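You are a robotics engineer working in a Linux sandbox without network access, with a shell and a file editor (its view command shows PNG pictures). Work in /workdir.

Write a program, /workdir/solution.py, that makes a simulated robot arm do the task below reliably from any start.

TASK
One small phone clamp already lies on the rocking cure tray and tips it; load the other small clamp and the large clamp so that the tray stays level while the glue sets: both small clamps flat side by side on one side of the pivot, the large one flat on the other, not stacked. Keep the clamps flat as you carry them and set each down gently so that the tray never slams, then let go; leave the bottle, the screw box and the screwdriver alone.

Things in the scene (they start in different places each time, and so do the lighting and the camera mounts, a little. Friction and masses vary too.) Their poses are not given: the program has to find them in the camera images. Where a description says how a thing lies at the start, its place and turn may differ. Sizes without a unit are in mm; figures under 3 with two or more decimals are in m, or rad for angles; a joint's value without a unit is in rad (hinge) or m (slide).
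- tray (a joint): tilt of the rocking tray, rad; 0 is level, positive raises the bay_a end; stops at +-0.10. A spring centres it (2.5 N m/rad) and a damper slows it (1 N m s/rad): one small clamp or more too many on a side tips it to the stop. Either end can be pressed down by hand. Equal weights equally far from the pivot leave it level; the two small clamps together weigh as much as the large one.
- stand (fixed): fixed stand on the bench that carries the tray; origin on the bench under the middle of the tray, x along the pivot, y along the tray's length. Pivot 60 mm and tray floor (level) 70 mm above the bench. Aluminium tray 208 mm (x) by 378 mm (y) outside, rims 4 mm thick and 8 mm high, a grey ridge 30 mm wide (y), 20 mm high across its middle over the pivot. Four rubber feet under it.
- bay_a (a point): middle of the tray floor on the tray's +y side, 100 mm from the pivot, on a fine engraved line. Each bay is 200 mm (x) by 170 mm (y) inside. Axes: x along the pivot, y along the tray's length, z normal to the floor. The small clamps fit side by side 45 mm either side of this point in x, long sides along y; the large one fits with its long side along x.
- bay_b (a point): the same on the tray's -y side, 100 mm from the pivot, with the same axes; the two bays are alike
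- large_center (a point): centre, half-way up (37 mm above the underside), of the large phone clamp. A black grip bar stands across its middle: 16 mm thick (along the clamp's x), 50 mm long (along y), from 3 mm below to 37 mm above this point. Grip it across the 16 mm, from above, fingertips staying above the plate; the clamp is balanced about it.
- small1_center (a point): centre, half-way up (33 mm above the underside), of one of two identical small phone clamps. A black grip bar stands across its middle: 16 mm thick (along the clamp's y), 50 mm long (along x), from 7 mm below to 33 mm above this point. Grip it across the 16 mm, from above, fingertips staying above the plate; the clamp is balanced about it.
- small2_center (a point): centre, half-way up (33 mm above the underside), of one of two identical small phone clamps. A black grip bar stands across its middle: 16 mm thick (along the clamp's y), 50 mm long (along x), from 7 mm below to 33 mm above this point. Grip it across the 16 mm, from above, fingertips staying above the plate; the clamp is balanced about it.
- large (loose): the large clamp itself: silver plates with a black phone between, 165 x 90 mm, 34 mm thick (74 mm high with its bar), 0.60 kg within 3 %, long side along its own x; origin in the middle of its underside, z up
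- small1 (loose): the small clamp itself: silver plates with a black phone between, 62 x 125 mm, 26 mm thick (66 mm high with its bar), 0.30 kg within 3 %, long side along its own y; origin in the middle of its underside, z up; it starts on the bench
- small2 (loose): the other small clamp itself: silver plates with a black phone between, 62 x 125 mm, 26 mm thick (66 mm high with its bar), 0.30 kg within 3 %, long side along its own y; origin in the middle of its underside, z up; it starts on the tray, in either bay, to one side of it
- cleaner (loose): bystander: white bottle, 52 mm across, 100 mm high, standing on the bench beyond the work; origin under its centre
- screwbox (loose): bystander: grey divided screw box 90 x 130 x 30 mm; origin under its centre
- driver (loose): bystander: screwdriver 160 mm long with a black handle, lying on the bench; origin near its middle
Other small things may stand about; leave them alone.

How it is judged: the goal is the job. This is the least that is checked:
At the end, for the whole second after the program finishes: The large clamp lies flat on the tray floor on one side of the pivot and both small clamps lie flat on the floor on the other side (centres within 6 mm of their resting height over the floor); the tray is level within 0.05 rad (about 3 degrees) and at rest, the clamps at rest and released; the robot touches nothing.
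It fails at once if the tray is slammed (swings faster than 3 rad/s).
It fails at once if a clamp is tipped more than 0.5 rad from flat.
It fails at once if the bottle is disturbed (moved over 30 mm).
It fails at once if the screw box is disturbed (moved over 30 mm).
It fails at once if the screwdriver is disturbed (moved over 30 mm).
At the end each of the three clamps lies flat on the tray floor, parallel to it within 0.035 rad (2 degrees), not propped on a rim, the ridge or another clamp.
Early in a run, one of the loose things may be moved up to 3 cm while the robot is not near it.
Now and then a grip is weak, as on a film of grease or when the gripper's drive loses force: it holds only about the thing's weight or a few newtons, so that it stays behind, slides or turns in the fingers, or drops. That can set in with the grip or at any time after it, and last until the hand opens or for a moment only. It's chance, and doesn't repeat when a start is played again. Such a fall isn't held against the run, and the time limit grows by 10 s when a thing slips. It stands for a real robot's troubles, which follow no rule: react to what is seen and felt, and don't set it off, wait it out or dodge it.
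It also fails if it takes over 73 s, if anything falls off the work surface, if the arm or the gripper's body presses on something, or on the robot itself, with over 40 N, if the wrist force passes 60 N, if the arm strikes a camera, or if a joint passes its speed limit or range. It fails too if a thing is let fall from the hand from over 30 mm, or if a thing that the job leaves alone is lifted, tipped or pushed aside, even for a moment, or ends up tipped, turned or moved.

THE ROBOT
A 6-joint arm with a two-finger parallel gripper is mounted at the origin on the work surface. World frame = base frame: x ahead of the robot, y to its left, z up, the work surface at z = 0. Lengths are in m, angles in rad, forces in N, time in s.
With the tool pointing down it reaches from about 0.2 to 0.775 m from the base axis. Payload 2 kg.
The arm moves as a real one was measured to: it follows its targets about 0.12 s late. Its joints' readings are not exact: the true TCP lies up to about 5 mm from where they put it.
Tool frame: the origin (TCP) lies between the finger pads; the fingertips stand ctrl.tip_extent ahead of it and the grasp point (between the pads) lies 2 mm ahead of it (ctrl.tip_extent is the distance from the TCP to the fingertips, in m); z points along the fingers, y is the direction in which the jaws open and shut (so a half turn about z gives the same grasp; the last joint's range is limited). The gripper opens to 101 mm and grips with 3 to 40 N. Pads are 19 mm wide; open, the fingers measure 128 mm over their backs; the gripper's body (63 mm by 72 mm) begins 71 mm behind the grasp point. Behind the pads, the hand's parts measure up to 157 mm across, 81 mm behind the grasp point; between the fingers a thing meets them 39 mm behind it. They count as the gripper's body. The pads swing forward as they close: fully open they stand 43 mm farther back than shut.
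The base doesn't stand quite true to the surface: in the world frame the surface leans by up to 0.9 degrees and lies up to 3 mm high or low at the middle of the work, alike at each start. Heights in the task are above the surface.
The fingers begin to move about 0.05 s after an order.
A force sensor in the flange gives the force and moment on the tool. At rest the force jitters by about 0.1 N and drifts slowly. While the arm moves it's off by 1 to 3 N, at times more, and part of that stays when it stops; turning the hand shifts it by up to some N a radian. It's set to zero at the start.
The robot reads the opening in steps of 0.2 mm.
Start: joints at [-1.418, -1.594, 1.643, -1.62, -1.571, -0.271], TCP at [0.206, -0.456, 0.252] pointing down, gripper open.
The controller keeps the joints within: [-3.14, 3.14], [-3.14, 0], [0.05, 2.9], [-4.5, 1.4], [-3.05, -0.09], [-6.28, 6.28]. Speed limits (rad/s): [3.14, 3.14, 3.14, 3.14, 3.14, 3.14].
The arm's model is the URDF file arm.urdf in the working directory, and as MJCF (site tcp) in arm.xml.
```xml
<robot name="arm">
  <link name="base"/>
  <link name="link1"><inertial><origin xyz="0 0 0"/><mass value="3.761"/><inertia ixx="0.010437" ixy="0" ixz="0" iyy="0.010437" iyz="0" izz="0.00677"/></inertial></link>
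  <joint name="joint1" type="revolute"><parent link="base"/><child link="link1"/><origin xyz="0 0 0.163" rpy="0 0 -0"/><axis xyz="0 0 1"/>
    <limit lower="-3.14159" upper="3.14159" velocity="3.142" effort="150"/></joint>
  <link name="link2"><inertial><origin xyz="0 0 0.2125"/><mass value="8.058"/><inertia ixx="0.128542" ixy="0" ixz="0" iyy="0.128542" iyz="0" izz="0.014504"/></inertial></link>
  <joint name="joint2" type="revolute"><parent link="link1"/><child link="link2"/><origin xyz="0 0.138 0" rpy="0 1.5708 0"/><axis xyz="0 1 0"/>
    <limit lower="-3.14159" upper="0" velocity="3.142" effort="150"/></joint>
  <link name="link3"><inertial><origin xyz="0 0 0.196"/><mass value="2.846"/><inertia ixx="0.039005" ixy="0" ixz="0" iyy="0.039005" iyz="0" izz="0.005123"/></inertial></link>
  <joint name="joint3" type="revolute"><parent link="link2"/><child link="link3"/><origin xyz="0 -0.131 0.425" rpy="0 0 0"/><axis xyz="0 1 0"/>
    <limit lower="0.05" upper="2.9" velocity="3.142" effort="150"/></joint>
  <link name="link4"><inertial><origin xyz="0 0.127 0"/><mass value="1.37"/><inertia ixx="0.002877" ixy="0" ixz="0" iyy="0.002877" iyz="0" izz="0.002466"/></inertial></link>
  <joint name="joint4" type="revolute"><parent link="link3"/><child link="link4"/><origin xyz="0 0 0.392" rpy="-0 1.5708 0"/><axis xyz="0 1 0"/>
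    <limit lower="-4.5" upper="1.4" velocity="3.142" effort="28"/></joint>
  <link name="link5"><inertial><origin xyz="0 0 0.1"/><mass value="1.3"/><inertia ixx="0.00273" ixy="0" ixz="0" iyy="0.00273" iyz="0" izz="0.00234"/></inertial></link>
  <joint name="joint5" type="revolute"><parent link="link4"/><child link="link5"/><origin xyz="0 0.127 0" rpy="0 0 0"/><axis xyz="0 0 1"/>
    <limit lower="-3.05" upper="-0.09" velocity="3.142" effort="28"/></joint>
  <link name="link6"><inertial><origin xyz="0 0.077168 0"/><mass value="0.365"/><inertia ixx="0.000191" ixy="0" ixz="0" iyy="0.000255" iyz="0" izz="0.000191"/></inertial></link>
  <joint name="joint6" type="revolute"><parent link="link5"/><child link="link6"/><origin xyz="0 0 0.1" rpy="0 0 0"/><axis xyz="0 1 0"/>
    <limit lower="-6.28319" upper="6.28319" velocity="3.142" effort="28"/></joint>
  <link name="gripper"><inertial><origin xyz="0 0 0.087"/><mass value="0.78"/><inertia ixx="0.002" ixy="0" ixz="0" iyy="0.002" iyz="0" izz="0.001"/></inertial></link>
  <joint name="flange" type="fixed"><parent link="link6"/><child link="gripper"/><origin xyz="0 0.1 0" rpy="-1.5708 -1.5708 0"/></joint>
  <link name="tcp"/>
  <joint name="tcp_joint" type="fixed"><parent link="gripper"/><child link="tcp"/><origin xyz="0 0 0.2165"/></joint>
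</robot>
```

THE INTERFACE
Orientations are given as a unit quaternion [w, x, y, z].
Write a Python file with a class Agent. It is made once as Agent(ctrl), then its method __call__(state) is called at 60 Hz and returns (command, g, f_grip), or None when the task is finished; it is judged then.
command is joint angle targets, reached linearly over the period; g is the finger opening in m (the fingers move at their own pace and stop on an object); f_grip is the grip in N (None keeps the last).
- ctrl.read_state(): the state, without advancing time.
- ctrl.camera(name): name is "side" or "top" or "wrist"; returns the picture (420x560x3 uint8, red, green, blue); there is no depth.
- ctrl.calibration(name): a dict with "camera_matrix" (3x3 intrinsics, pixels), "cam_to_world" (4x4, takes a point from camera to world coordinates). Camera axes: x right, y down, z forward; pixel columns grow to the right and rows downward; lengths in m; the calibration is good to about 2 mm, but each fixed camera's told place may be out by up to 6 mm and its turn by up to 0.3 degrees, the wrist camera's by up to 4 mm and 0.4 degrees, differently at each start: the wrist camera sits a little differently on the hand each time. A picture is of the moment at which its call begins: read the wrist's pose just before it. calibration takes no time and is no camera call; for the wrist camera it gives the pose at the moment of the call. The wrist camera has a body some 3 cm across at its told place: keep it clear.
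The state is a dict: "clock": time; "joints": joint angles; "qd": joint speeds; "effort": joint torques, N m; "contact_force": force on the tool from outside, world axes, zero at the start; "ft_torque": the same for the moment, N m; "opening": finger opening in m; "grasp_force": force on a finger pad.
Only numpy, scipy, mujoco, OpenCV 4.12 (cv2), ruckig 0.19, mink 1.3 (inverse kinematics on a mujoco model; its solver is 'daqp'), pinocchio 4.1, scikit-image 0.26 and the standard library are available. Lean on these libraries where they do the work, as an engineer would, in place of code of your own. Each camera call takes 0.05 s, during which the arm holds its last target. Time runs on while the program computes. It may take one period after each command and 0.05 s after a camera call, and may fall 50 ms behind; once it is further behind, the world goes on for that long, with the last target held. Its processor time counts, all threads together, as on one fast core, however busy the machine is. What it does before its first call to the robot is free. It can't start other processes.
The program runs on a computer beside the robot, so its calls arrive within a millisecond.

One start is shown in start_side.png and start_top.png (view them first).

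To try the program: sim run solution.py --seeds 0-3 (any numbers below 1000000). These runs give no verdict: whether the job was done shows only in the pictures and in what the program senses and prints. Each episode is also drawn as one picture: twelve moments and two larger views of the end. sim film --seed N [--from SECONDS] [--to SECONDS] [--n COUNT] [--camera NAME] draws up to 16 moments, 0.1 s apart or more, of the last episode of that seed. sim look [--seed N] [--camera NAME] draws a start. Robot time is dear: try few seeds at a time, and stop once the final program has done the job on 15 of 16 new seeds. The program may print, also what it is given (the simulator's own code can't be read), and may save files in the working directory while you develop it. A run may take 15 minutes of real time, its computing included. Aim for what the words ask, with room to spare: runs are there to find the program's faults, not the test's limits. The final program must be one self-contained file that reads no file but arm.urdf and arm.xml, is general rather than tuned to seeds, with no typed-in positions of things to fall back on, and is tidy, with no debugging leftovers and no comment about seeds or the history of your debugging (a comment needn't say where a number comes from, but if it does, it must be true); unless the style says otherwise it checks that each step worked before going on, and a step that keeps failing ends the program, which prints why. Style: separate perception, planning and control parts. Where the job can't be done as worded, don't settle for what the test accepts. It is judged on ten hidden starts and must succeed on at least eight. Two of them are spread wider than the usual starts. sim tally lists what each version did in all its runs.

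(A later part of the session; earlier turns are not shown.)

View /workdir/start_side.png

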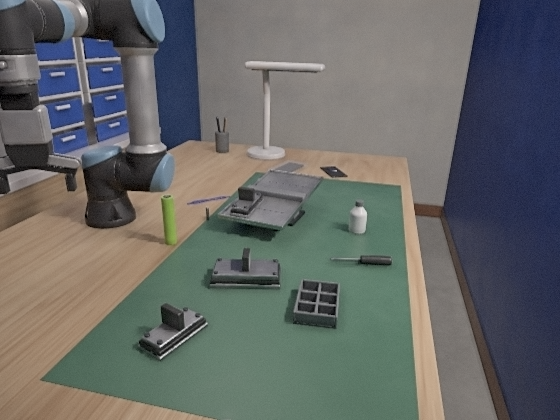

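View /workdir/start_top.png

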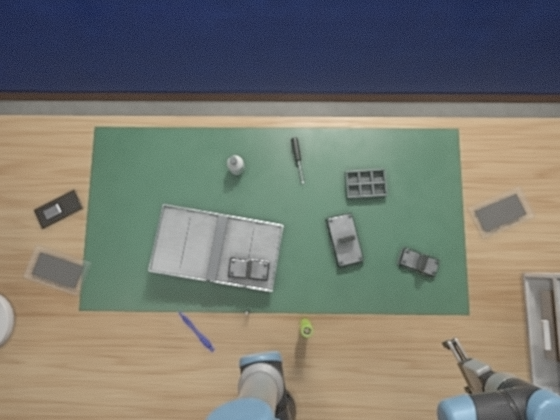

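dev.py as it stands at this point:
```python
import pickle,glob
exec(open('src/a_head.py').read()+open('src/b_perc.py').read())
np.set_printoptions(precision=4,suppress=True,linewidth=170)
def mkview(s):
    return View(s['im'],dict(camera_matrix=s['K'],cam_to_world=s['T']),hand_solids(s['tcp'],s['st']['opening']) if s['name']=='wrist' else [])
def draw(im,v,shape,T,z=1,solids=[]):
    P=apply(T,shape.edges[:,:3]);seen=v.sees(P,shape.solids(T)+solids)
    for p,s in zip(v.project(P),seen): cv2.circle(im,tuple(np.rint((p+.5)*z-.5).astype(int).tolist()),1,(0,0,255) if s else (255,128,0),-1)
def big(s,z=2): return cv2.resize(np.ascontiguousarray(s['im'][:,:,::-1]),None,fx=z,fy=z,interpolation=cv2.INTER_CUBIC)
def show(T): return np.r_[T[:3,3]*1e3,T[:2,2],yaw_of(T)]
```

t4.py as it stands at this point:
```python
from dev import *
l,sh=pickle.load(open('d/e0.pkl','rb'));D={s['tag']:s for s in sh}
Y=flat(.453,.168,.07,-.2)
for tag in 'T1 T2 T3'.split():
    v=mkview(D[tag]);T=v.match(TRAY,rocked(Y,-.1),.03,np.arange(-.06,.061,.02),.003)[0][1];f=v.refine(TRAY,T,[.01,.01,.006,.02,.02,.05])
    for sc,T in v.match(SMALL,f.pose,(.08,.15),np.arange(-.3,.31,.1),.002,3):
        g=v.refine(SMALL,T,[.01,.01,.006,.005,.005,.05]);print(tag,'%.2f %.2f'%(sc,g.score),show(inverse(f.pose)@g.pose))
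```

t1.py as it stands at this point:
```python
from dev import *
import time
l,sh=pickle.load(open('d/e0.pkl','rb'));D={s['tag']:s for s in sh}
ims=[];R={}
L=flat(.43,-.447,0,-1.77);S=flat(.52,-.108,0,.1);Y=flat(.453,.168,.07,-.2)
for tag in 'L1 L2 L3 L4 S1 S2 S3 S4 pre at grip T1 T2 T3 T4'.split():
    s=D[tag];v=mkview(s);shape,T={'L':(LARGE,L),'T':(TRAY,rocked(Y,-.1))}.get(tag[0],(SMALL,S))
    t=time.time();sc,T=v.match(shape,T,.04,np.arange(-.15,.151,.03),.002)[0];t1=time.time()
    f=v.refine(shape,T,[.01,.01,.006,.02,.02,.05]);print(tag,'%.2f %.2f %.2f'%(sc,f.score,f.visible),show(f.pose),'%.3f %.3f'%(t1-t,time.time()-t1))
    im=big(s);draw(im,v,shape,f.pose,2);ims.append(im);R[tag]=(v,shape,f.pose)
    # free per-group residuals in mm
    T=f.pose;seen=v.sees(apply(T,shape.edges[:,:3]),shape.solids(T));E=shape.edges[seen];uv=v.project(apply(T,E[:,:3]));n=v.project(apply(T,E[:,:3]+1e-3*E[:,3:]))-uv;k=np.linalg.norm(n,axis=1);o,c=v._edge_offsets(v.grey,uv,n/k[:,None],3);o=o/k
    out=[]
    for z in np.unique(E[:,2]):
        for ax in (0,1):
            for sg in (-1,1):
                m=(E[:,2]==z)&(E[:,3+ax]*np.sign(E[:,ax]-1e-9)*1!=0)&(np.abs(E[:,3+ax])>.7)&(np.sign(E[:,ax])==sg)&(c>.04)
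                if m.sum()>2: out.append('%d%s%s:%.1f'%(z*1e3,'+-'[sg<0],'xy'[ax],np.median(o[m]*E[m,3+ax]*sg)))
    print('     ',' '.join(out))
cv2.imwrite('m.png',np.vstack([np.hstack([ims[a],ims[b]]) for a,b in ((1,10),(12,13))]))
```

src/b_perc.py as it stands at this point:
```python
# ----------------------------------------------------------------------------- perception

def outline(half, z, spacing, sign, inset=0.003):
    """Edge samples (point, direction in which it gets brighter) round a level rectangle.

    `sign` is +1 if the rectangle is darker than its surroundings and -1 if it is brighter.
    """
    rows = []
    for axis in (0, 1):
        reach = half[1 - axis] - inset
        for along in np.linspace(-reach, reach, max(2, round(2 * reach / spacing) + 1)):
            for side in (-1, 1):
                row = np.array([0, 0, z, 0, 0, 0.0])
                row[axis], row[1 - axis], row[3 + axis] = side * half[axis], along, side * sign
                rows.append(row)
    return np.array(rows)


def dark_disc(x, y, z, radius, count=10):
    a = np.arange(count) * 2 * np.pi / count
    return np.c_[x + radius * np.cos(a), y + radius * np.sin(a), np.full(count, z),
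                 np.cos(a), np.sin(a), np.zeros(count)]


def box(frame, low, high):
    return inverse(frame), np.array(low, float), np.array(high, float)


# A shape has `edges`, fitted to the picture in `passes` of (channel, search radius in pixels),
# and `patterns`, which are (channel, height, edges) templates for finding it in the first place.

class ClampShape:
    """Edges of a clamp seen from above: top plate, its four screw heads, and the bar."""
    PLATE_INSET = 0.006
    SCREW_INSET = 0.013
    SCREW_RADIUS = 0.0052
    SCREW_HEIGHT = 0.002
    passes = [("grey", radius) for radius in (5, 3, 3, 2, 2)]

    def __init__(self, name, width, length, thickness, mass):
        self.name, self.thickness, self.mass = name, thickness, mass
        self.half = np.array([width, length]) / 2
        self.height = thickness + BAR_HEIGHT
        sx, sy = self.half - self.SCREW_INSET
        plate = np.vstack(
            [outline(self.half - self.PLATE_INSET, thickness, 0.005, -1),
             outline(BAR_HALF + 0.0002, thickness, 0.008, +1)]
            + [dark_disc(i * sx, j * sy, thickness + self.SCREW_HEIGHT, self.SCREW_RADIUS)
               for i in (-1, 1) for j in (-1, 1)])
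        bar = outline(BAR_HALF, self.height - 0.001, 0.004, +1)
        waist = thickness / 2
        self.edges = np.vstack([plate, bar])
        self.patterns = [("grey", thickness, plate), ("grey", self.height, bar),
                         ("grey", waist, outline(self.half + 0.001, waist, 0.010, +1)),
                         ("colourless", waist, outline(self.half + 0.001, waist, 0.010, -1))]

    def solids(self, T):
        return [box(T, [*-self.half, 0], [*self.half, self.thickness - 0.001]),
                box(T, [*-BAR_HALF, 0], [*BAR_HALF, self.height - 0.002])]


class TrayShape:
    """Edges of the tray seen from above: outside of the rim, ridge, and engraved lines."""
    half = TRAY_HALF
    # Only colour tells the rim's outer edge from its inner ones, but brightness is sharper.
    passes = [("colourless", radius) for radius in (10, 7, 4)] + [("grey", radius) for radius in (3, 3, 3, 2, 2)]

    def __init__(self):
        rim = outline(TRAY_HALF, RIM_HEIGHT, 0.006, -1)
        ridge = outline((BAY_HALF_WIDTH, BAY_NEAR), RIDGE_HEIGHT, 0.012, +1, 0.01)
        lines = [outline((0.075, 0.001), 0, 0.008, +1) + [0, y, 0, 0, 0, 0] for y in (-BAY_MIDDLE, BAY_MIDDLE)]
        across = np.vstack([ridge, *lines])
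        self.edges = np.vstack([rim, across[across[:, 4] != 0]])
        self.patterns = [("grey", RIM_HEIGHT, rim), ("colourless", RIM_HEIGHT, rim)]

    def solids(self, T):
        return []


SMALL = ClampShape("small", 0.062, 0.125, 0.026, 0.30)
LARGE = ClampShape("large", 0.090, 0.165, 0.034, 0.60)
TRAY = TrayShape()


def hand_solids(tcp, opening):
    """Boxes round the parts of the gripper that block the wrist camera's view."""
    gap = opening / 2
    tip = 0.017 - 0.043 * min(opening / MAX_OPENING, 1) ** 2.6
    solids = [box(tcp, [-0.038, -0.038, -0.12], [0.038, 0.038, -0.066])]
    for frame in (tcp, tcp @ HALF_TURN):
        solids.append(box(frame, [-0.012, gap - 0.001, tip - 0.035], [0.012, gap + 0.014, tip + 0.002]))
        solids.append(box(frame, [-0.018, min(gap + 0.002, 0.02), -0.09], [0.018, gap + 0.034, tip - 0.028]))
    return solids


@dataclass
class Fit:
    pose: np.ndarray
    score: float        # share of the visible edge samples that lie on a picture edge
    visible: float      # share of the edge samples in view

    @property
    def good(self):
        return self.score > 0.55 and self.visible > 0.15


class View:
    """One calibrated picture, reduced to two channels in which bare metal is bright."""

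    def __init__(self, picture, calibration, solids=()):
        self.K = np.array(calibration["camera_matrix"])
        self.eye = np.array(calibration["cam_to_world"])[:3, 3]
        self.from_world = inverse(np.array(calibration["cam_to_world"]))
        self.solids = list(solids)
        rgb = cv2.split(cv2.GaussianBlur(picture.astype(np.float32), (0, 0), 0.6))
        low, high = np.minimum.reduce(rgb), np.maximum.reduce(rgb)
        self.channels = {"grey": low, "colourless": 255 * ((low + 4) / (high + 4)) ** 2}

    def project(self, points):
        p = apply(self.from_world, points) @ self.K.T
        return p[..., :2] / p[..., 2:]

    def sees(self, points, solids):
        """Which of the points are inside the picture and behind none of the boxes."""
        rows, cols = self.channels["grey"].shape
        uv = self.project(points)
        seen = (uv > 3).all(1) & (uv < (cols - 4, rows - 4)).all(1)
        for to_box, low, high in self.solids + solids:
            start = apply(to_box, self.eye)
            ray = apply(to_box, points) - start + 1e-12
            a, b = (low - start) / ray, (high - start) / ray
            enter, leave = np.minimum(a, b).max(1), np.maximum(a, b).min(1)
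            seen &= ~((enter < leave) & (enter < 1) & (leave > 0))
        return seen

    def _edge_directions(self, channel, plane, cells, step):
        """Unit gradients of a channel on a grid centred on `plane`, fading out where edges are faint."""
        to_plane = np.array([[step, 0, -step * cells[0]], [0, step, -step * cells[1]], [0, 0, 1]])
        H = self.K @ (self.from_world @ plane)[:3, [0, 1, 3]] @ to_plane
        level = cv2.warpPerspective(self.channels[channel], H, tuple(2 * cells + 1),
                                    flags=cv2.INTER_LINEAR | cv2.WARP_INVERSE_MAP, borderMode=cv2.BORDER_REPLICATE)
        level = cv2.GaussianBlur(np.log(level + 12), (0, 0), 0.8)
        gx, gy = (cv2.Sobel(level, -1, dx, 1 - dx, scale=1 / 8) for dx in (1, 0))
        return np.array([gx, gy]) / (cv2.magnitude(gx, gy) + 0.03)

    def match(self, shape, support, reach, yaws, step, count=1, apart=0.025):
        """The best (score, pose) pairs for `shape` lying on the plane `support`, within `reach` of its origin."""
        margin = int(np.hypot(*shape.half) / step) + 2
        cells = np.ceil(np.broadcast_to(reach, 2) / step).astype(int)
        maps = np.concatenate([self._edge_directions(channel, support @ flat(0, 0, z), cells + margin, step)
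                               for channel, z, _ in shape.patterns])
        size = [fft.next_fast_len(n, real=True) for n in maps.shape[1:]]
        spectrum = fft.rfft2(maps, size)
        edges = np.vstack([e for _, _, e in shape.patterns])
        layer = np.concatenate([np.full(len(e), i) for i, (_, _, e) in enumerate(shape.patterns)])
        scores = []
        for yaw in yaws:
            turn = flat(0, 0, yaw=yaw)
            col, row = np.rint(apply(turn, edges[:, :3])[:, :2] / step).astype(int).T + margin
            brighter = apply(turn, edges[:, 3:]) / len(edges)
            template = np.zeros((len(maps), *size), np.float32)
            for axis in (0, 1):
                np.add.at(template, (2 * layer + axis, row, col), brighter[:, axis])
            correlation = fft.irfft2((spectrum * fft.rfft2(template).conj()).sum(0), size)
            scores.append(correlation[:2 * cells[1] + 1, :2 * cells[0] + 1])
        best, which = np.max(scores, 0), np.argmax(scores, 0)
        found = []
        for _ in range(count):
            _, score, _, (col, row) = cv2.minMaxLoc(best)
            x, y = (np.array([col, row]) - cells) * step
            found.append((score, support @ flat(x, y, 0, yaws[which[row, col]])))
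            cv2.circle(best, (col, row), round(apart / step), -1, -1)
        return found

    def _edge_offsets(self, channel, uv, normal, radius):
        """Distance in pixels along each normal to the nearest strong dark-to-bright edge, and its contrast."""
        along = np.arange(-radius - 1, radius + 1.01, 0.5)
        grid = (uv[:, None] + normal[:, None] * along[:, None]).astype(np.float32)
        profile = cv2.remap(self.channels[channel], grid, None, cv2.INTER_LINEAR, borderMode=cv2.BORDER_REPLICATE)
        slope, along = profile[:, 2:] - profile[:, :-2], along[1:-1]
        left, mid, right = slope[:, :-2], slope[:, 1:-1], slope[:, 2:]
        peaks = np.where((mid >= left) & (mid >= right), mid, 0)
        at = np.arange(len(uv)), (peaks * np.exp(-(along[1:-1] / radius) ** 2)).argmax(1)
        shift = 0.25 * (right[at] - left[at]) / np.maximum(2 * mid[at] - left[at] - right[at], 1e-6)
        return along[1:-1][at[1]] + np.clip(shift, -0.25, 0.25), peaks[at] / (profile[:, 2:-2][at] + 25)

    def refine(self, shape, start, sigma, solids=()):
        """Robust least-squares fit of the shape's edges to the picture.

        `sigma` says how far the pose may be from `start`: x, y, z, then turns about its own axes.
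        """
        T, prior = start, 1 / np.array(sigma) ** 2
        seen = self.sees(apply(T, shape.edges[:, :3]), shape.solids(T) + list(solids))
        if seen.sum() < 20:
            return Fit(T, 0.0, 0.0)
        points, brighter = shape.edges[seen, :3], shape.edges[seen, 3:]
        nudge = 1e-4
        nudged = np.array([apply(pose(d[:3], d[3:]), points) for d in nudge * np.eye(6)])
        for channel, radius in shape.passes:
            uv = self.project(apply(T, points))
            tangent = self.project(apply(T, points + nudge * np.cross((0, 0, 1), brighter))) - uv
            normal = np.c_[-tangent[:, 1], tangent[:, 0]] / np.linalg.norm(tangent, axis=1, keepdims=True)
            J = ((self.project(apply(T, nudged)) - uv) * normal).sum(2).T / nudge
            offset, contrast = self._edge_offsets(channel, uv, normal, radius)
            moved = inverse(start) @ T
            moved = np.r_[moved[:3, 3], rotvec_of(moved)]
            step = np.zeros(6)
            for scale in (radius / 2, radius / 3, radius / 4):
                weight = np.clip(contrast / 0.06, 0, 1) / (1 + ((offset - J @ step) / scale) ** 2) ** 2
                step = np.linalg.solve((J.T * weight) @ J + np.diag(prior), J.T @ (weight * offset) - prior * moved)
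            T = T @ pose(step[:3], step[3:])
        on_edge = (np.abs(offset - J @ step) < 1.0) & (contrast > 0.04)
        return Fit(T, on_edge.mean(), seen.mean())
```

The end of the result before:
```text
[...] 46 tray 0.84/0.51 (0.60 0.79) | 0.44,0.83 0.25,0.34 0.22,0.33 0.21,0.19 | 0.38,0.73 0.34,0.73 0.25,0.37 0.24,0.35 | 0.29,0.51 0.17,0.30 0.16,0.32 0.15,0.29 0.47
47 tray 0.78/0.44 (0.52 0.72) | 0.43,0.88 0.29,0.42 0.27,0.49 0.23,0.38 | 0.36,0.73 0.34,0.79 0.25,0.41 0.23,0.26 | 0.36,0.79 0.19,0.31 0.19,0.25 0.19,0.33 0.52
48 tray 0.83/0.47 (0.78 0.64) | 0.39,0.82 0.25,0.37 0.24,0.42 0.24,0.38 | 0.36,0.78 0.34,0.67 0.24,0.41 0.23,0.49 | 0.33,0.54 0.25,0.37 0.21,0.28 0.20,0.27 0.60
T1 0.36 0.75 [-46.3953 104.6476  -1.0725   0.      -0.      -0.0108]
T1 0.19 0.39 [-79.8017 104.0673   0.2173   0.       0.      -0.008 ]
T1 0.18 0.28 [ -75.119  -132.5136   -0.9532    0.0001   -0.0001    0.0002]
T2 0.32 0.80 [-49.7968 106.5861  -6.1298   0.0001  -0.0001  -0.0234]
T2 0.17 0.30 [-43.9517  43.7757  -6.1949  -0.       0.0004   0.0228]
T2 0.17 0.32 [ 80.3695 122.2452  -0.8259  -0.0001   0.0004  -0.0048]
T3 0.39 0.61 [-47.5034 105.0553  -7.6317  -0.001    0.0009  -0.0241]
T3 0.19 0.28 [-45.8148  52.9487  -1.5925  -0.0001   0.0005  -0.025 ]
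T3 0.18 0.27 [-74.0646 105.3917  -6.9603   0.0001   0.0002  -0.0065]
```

```bash
cd /workdir; cat > t5.py <<'E'
from dev import *
l,sh=pickle.load(open('d/e0.pkl','rb'));D={s['tag']:s for s in sh}
Y=flat(.453,.168,.07,-.2);ims=[]
def rect(s,v,P):
    k=8;H=v.K@(v.from_world@P)[:3,[0,1,3]]@np.array([[0,1e-3/k,-.045],[1e-3/k,0,-.075],[0,0,1]])
    im=cv2.warpPerspective(np.ascontiguousarray(s['im'][:,:,::-1]),H,(150*k,90*k),flags=cv2.INTER_CUBIC|cv2.WARP_INVERSE_MAP)
    im=(255*(im/np.percentile(im,99)).clip(0,1)).astype('u1')
    for e in SMALL.edges[SMALL.edges[:,2]<.03]: cv2.circle(im,(int((e[1]*1e3+75)*k),int((e[0]*1e3+45)*k)),2,(0,0,255),-1)
    return cv2.resize(im,None,fx=.75,fy=.75)
for tag in 'T1 T2 T3'.split():
    v=mkview(D[tag]);T=v.match(TRAY,rocked(Y,-.1),.03,np.arange(-.06,.061,.02),.003)[0][1];f=v.refine(TRAY,T,[.01,.01,.006,.02,.02,.05])
    sc,T=v.match(SMALL,f.pose,(.08,.15),np.arange(-.3,.31,.1),.002,3)[0]
    g=v.refine(SMALL,T,[.01,.01,.00001,.0005,.0005,.05]);print(g.score,show(inverse(f.pose)@g.pose));ims.append(rect(D[tag],v,g.pose@flat(0,0,.026)))
for tag in 'S1 S2 pre'.split():
    v=mkview(D[tag]);T=v.match(SMALL,flat(.52,-.108,0,.1),.02,[0],.002)[0][1];g=v.refine(SMALL,T,[.01,.01,.01,.005,.005,.05]);ims.append(rect(D[tag],v,g.pose@flat(0,0,.026)))
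cv2.imwrite('m.png',np.hstack([np.vstack(ims[:3]),np.vstack(ims[3:])]))
E
python3 t5.py
```

View /workdir/m.png

```text
0.75 [-46.2189 104.0386  -0.       0.      -0.      -0.0113]
0.6428571428571429 [-47.2637 103.7718  -0.       0.      -0.      -0.0213]
0.6141732283464567 [-43.9565 104.5386  -0.      -0.      -0.      -0.0267]
```

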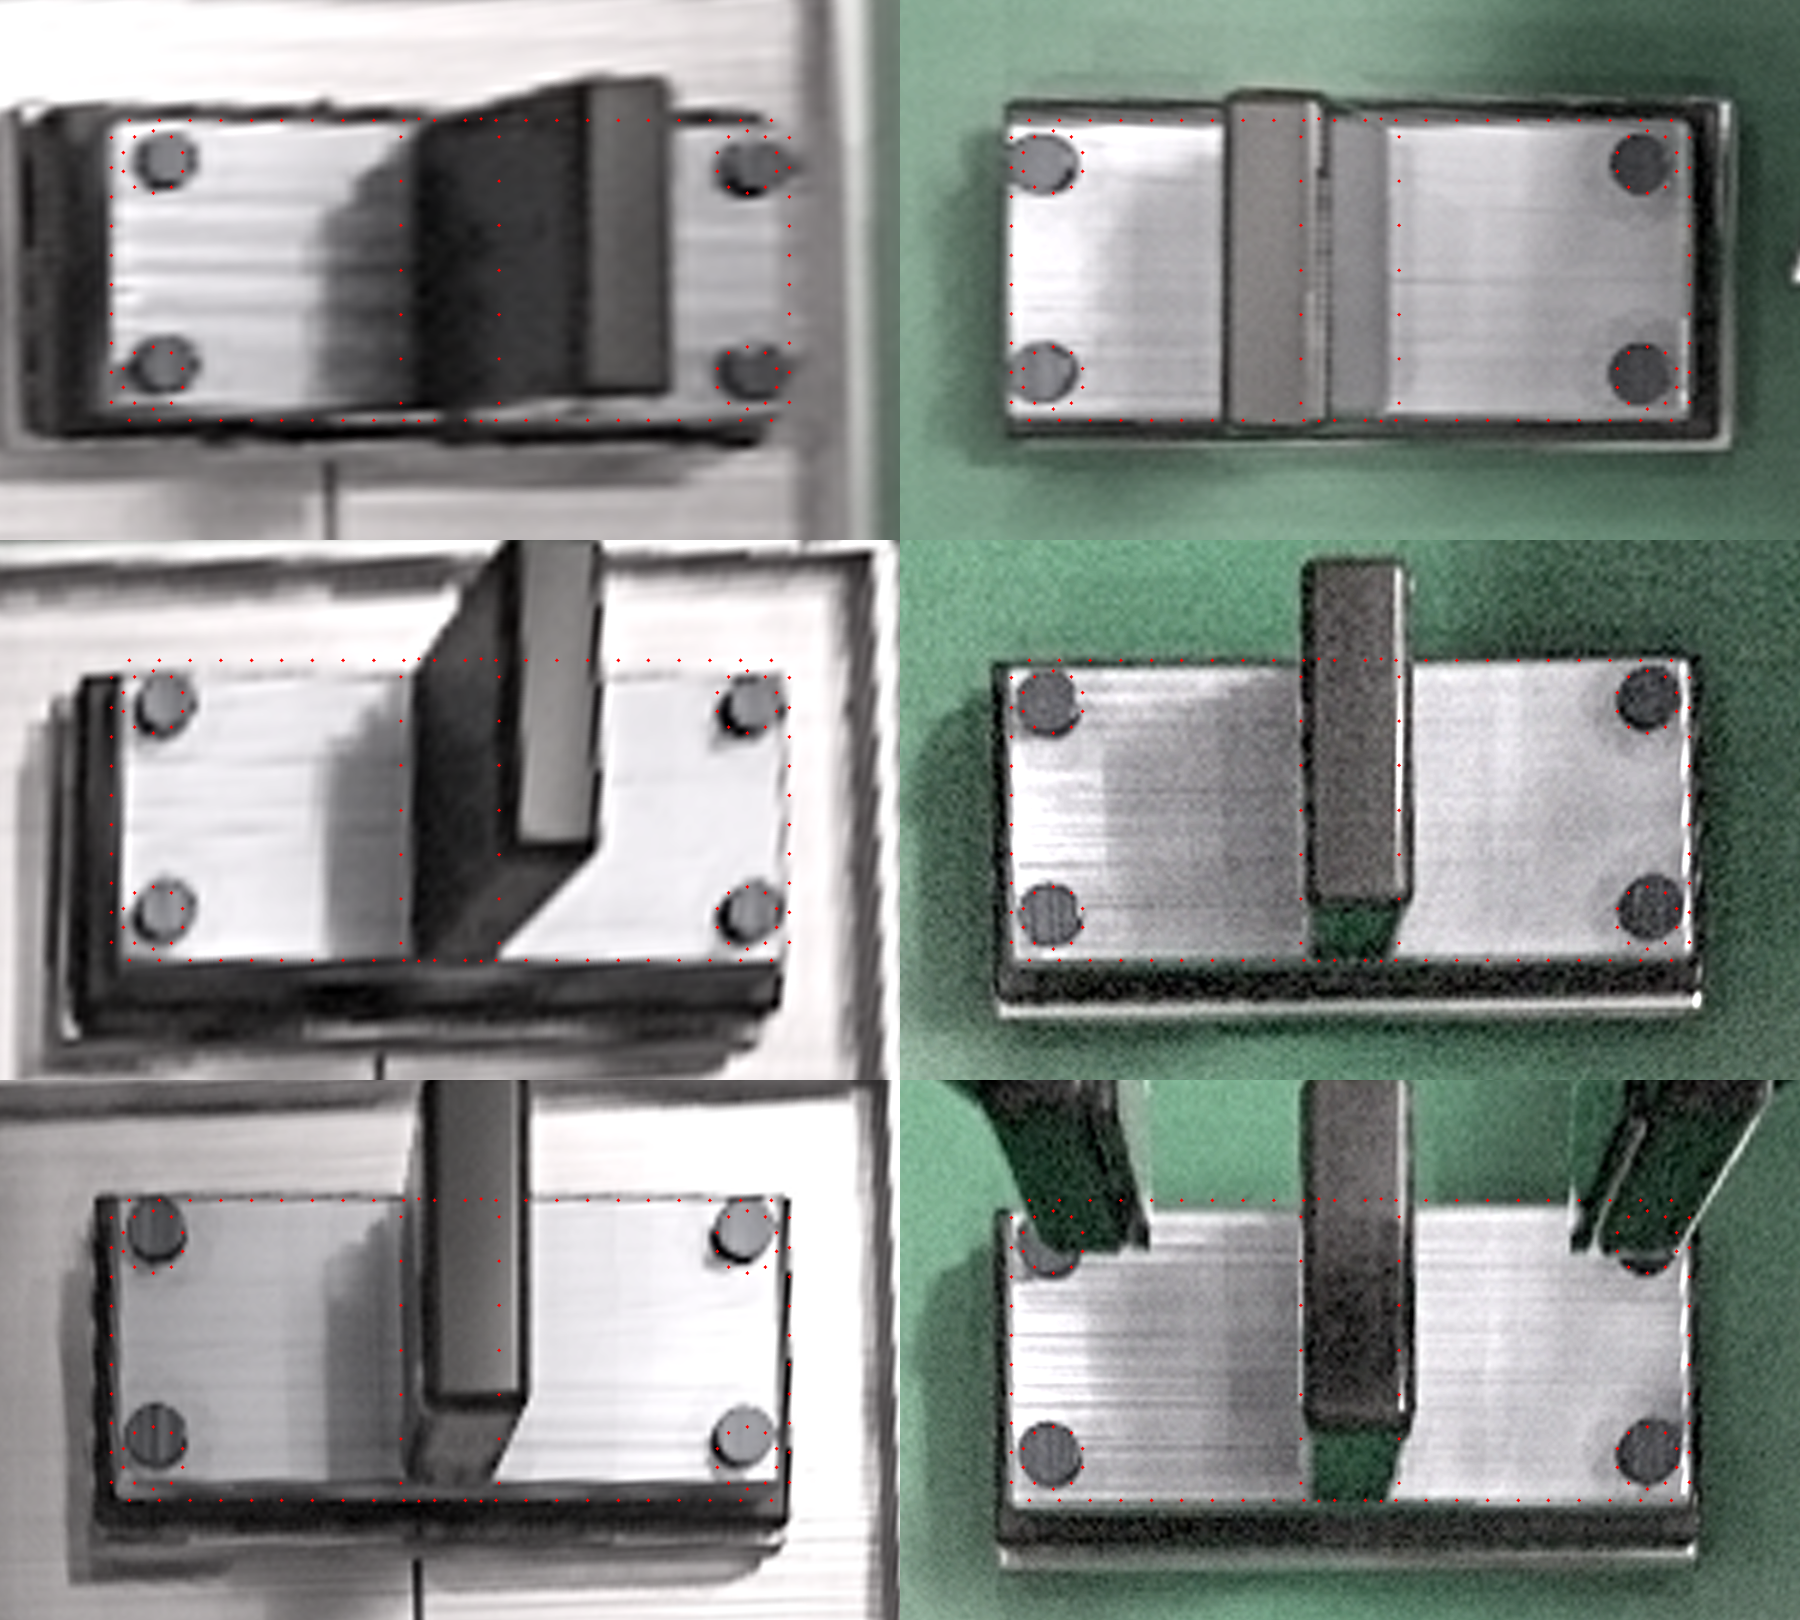

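```bash
cd /workdir; sed -i 's/PLATE_INSET = 0.006/PLATE_INSET = 0.007/;s/SCREW_INSET = 0.013/SCREW_INSET = 0.014/;s/SCREW_RADIUS = 0.0052/SCREW_RADIUS = 0.005/' src/b_perc.py; python3 t4.py; python3 t1.py | grep -v '^  '; python3 - <<'E'
from dev import *
l,sh=pickle.load(open('d/e0.pkl','rb'));t,s=sh[0],sh[1]
for c,uv in((t,(306,318)),(s,(170,243))):
    d=c['T'][:3,:3]@np.linalg.solve(c['K'],[*uv,1]);p=c['T'][:3,3]-d*c['T'][2,3]/d[2];print(p)
v=mkview(s);print(v.project(np.array([p+[0,0,z] for z in(.1,.11,.12,.13,.14,.15)])))
E
for s in 2 5 8 12 20 28; do sim look --seed $s --camera side >/dev/null; cp pics/look_$s.png d/side_$s.png; sim look --seed $s --camera top >/dev/null; done; python3 -c "
import cv2,numpy as np
im=[cv2.imread(f'd/side_{i}.png') for i in (2,5,8,12,20,28)]
cv2.imwrite('m.png',np.vstack([np.hstack(im[i:i+3]) for i in range(0,6,3)]))"
```

View /workdir/m.png

```text
T1 0.37 0.93 [-46.6574 103.2025  -0.4083   0.0001  -0.      -0.0171]
T1 0.20 0.48 [-81.1576 103.7549  -0.1212  -0.0001  -0.      -0.0013]
T1 0.19 0.33 [-46.4459  76.4336   0.853    0.0002   0.      -0.0296]
T2 0.33 0.84 [-47.5534 104.9751  -3.1948   0.0002   0.      -0.0243]
T2 0.18 0.28 [-43.7488  43.8188  -1.9188   0.0001   0.0003  -0.2073]
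T2 0.18 0.28 [ 81.6066 120.7581   3.0912   0.0001  -0.0001  -0.0057]
T3 0.40 0.84 [-46.6488 104.6149  -3.1104  -0.0002  -0.      -0.0281]
T3 0.19 0.23 [-42.9053  53.9101   5.8436   0.0004  -0.0001  -0.0255]
T3 0.19 0.27 [-71.4153 105.0411  -2.6181   0.0001   0.0003  -0.0072]
L1 0.51 0.99 0.89 [ 426.2121 -446.1165    8.9021   -0.0149   -0.0013   -1.836 ] 0.021 0.006
[ 0.2661 -0.116   0.    ]
[ 0.2929 -0.1402  0.    ]
[[166.502  209.1669]
 [166.1394 205.6598]
 [165.7744 202.1292]
 [165.4069 198.5751]
 [165.037  194.997 ]
 [164.6646 191.3949]]
Traceback (most recent call last):
  File "/workdir/t1.py", line 12, in <module>
    T=f.pose;seen=v.sees(apply(T,shape.edges[:,:3]),shape.solids(T));E=shape.edges[seen];uv=v.project(apply(T,E[:,:3]));n=v.project(apply(T,E[:,:3]+1e-3*E[:,3:]))-uv;k=np.linalg.norm(n,axis=1);o,c=v._edge_offsets(v.grey,uv,n/k[:,None],3);o=o/k
                                                                                                                                                                                                                     ^^^^^^
AttributeError: 'View' object has no attribute 'grey'
```

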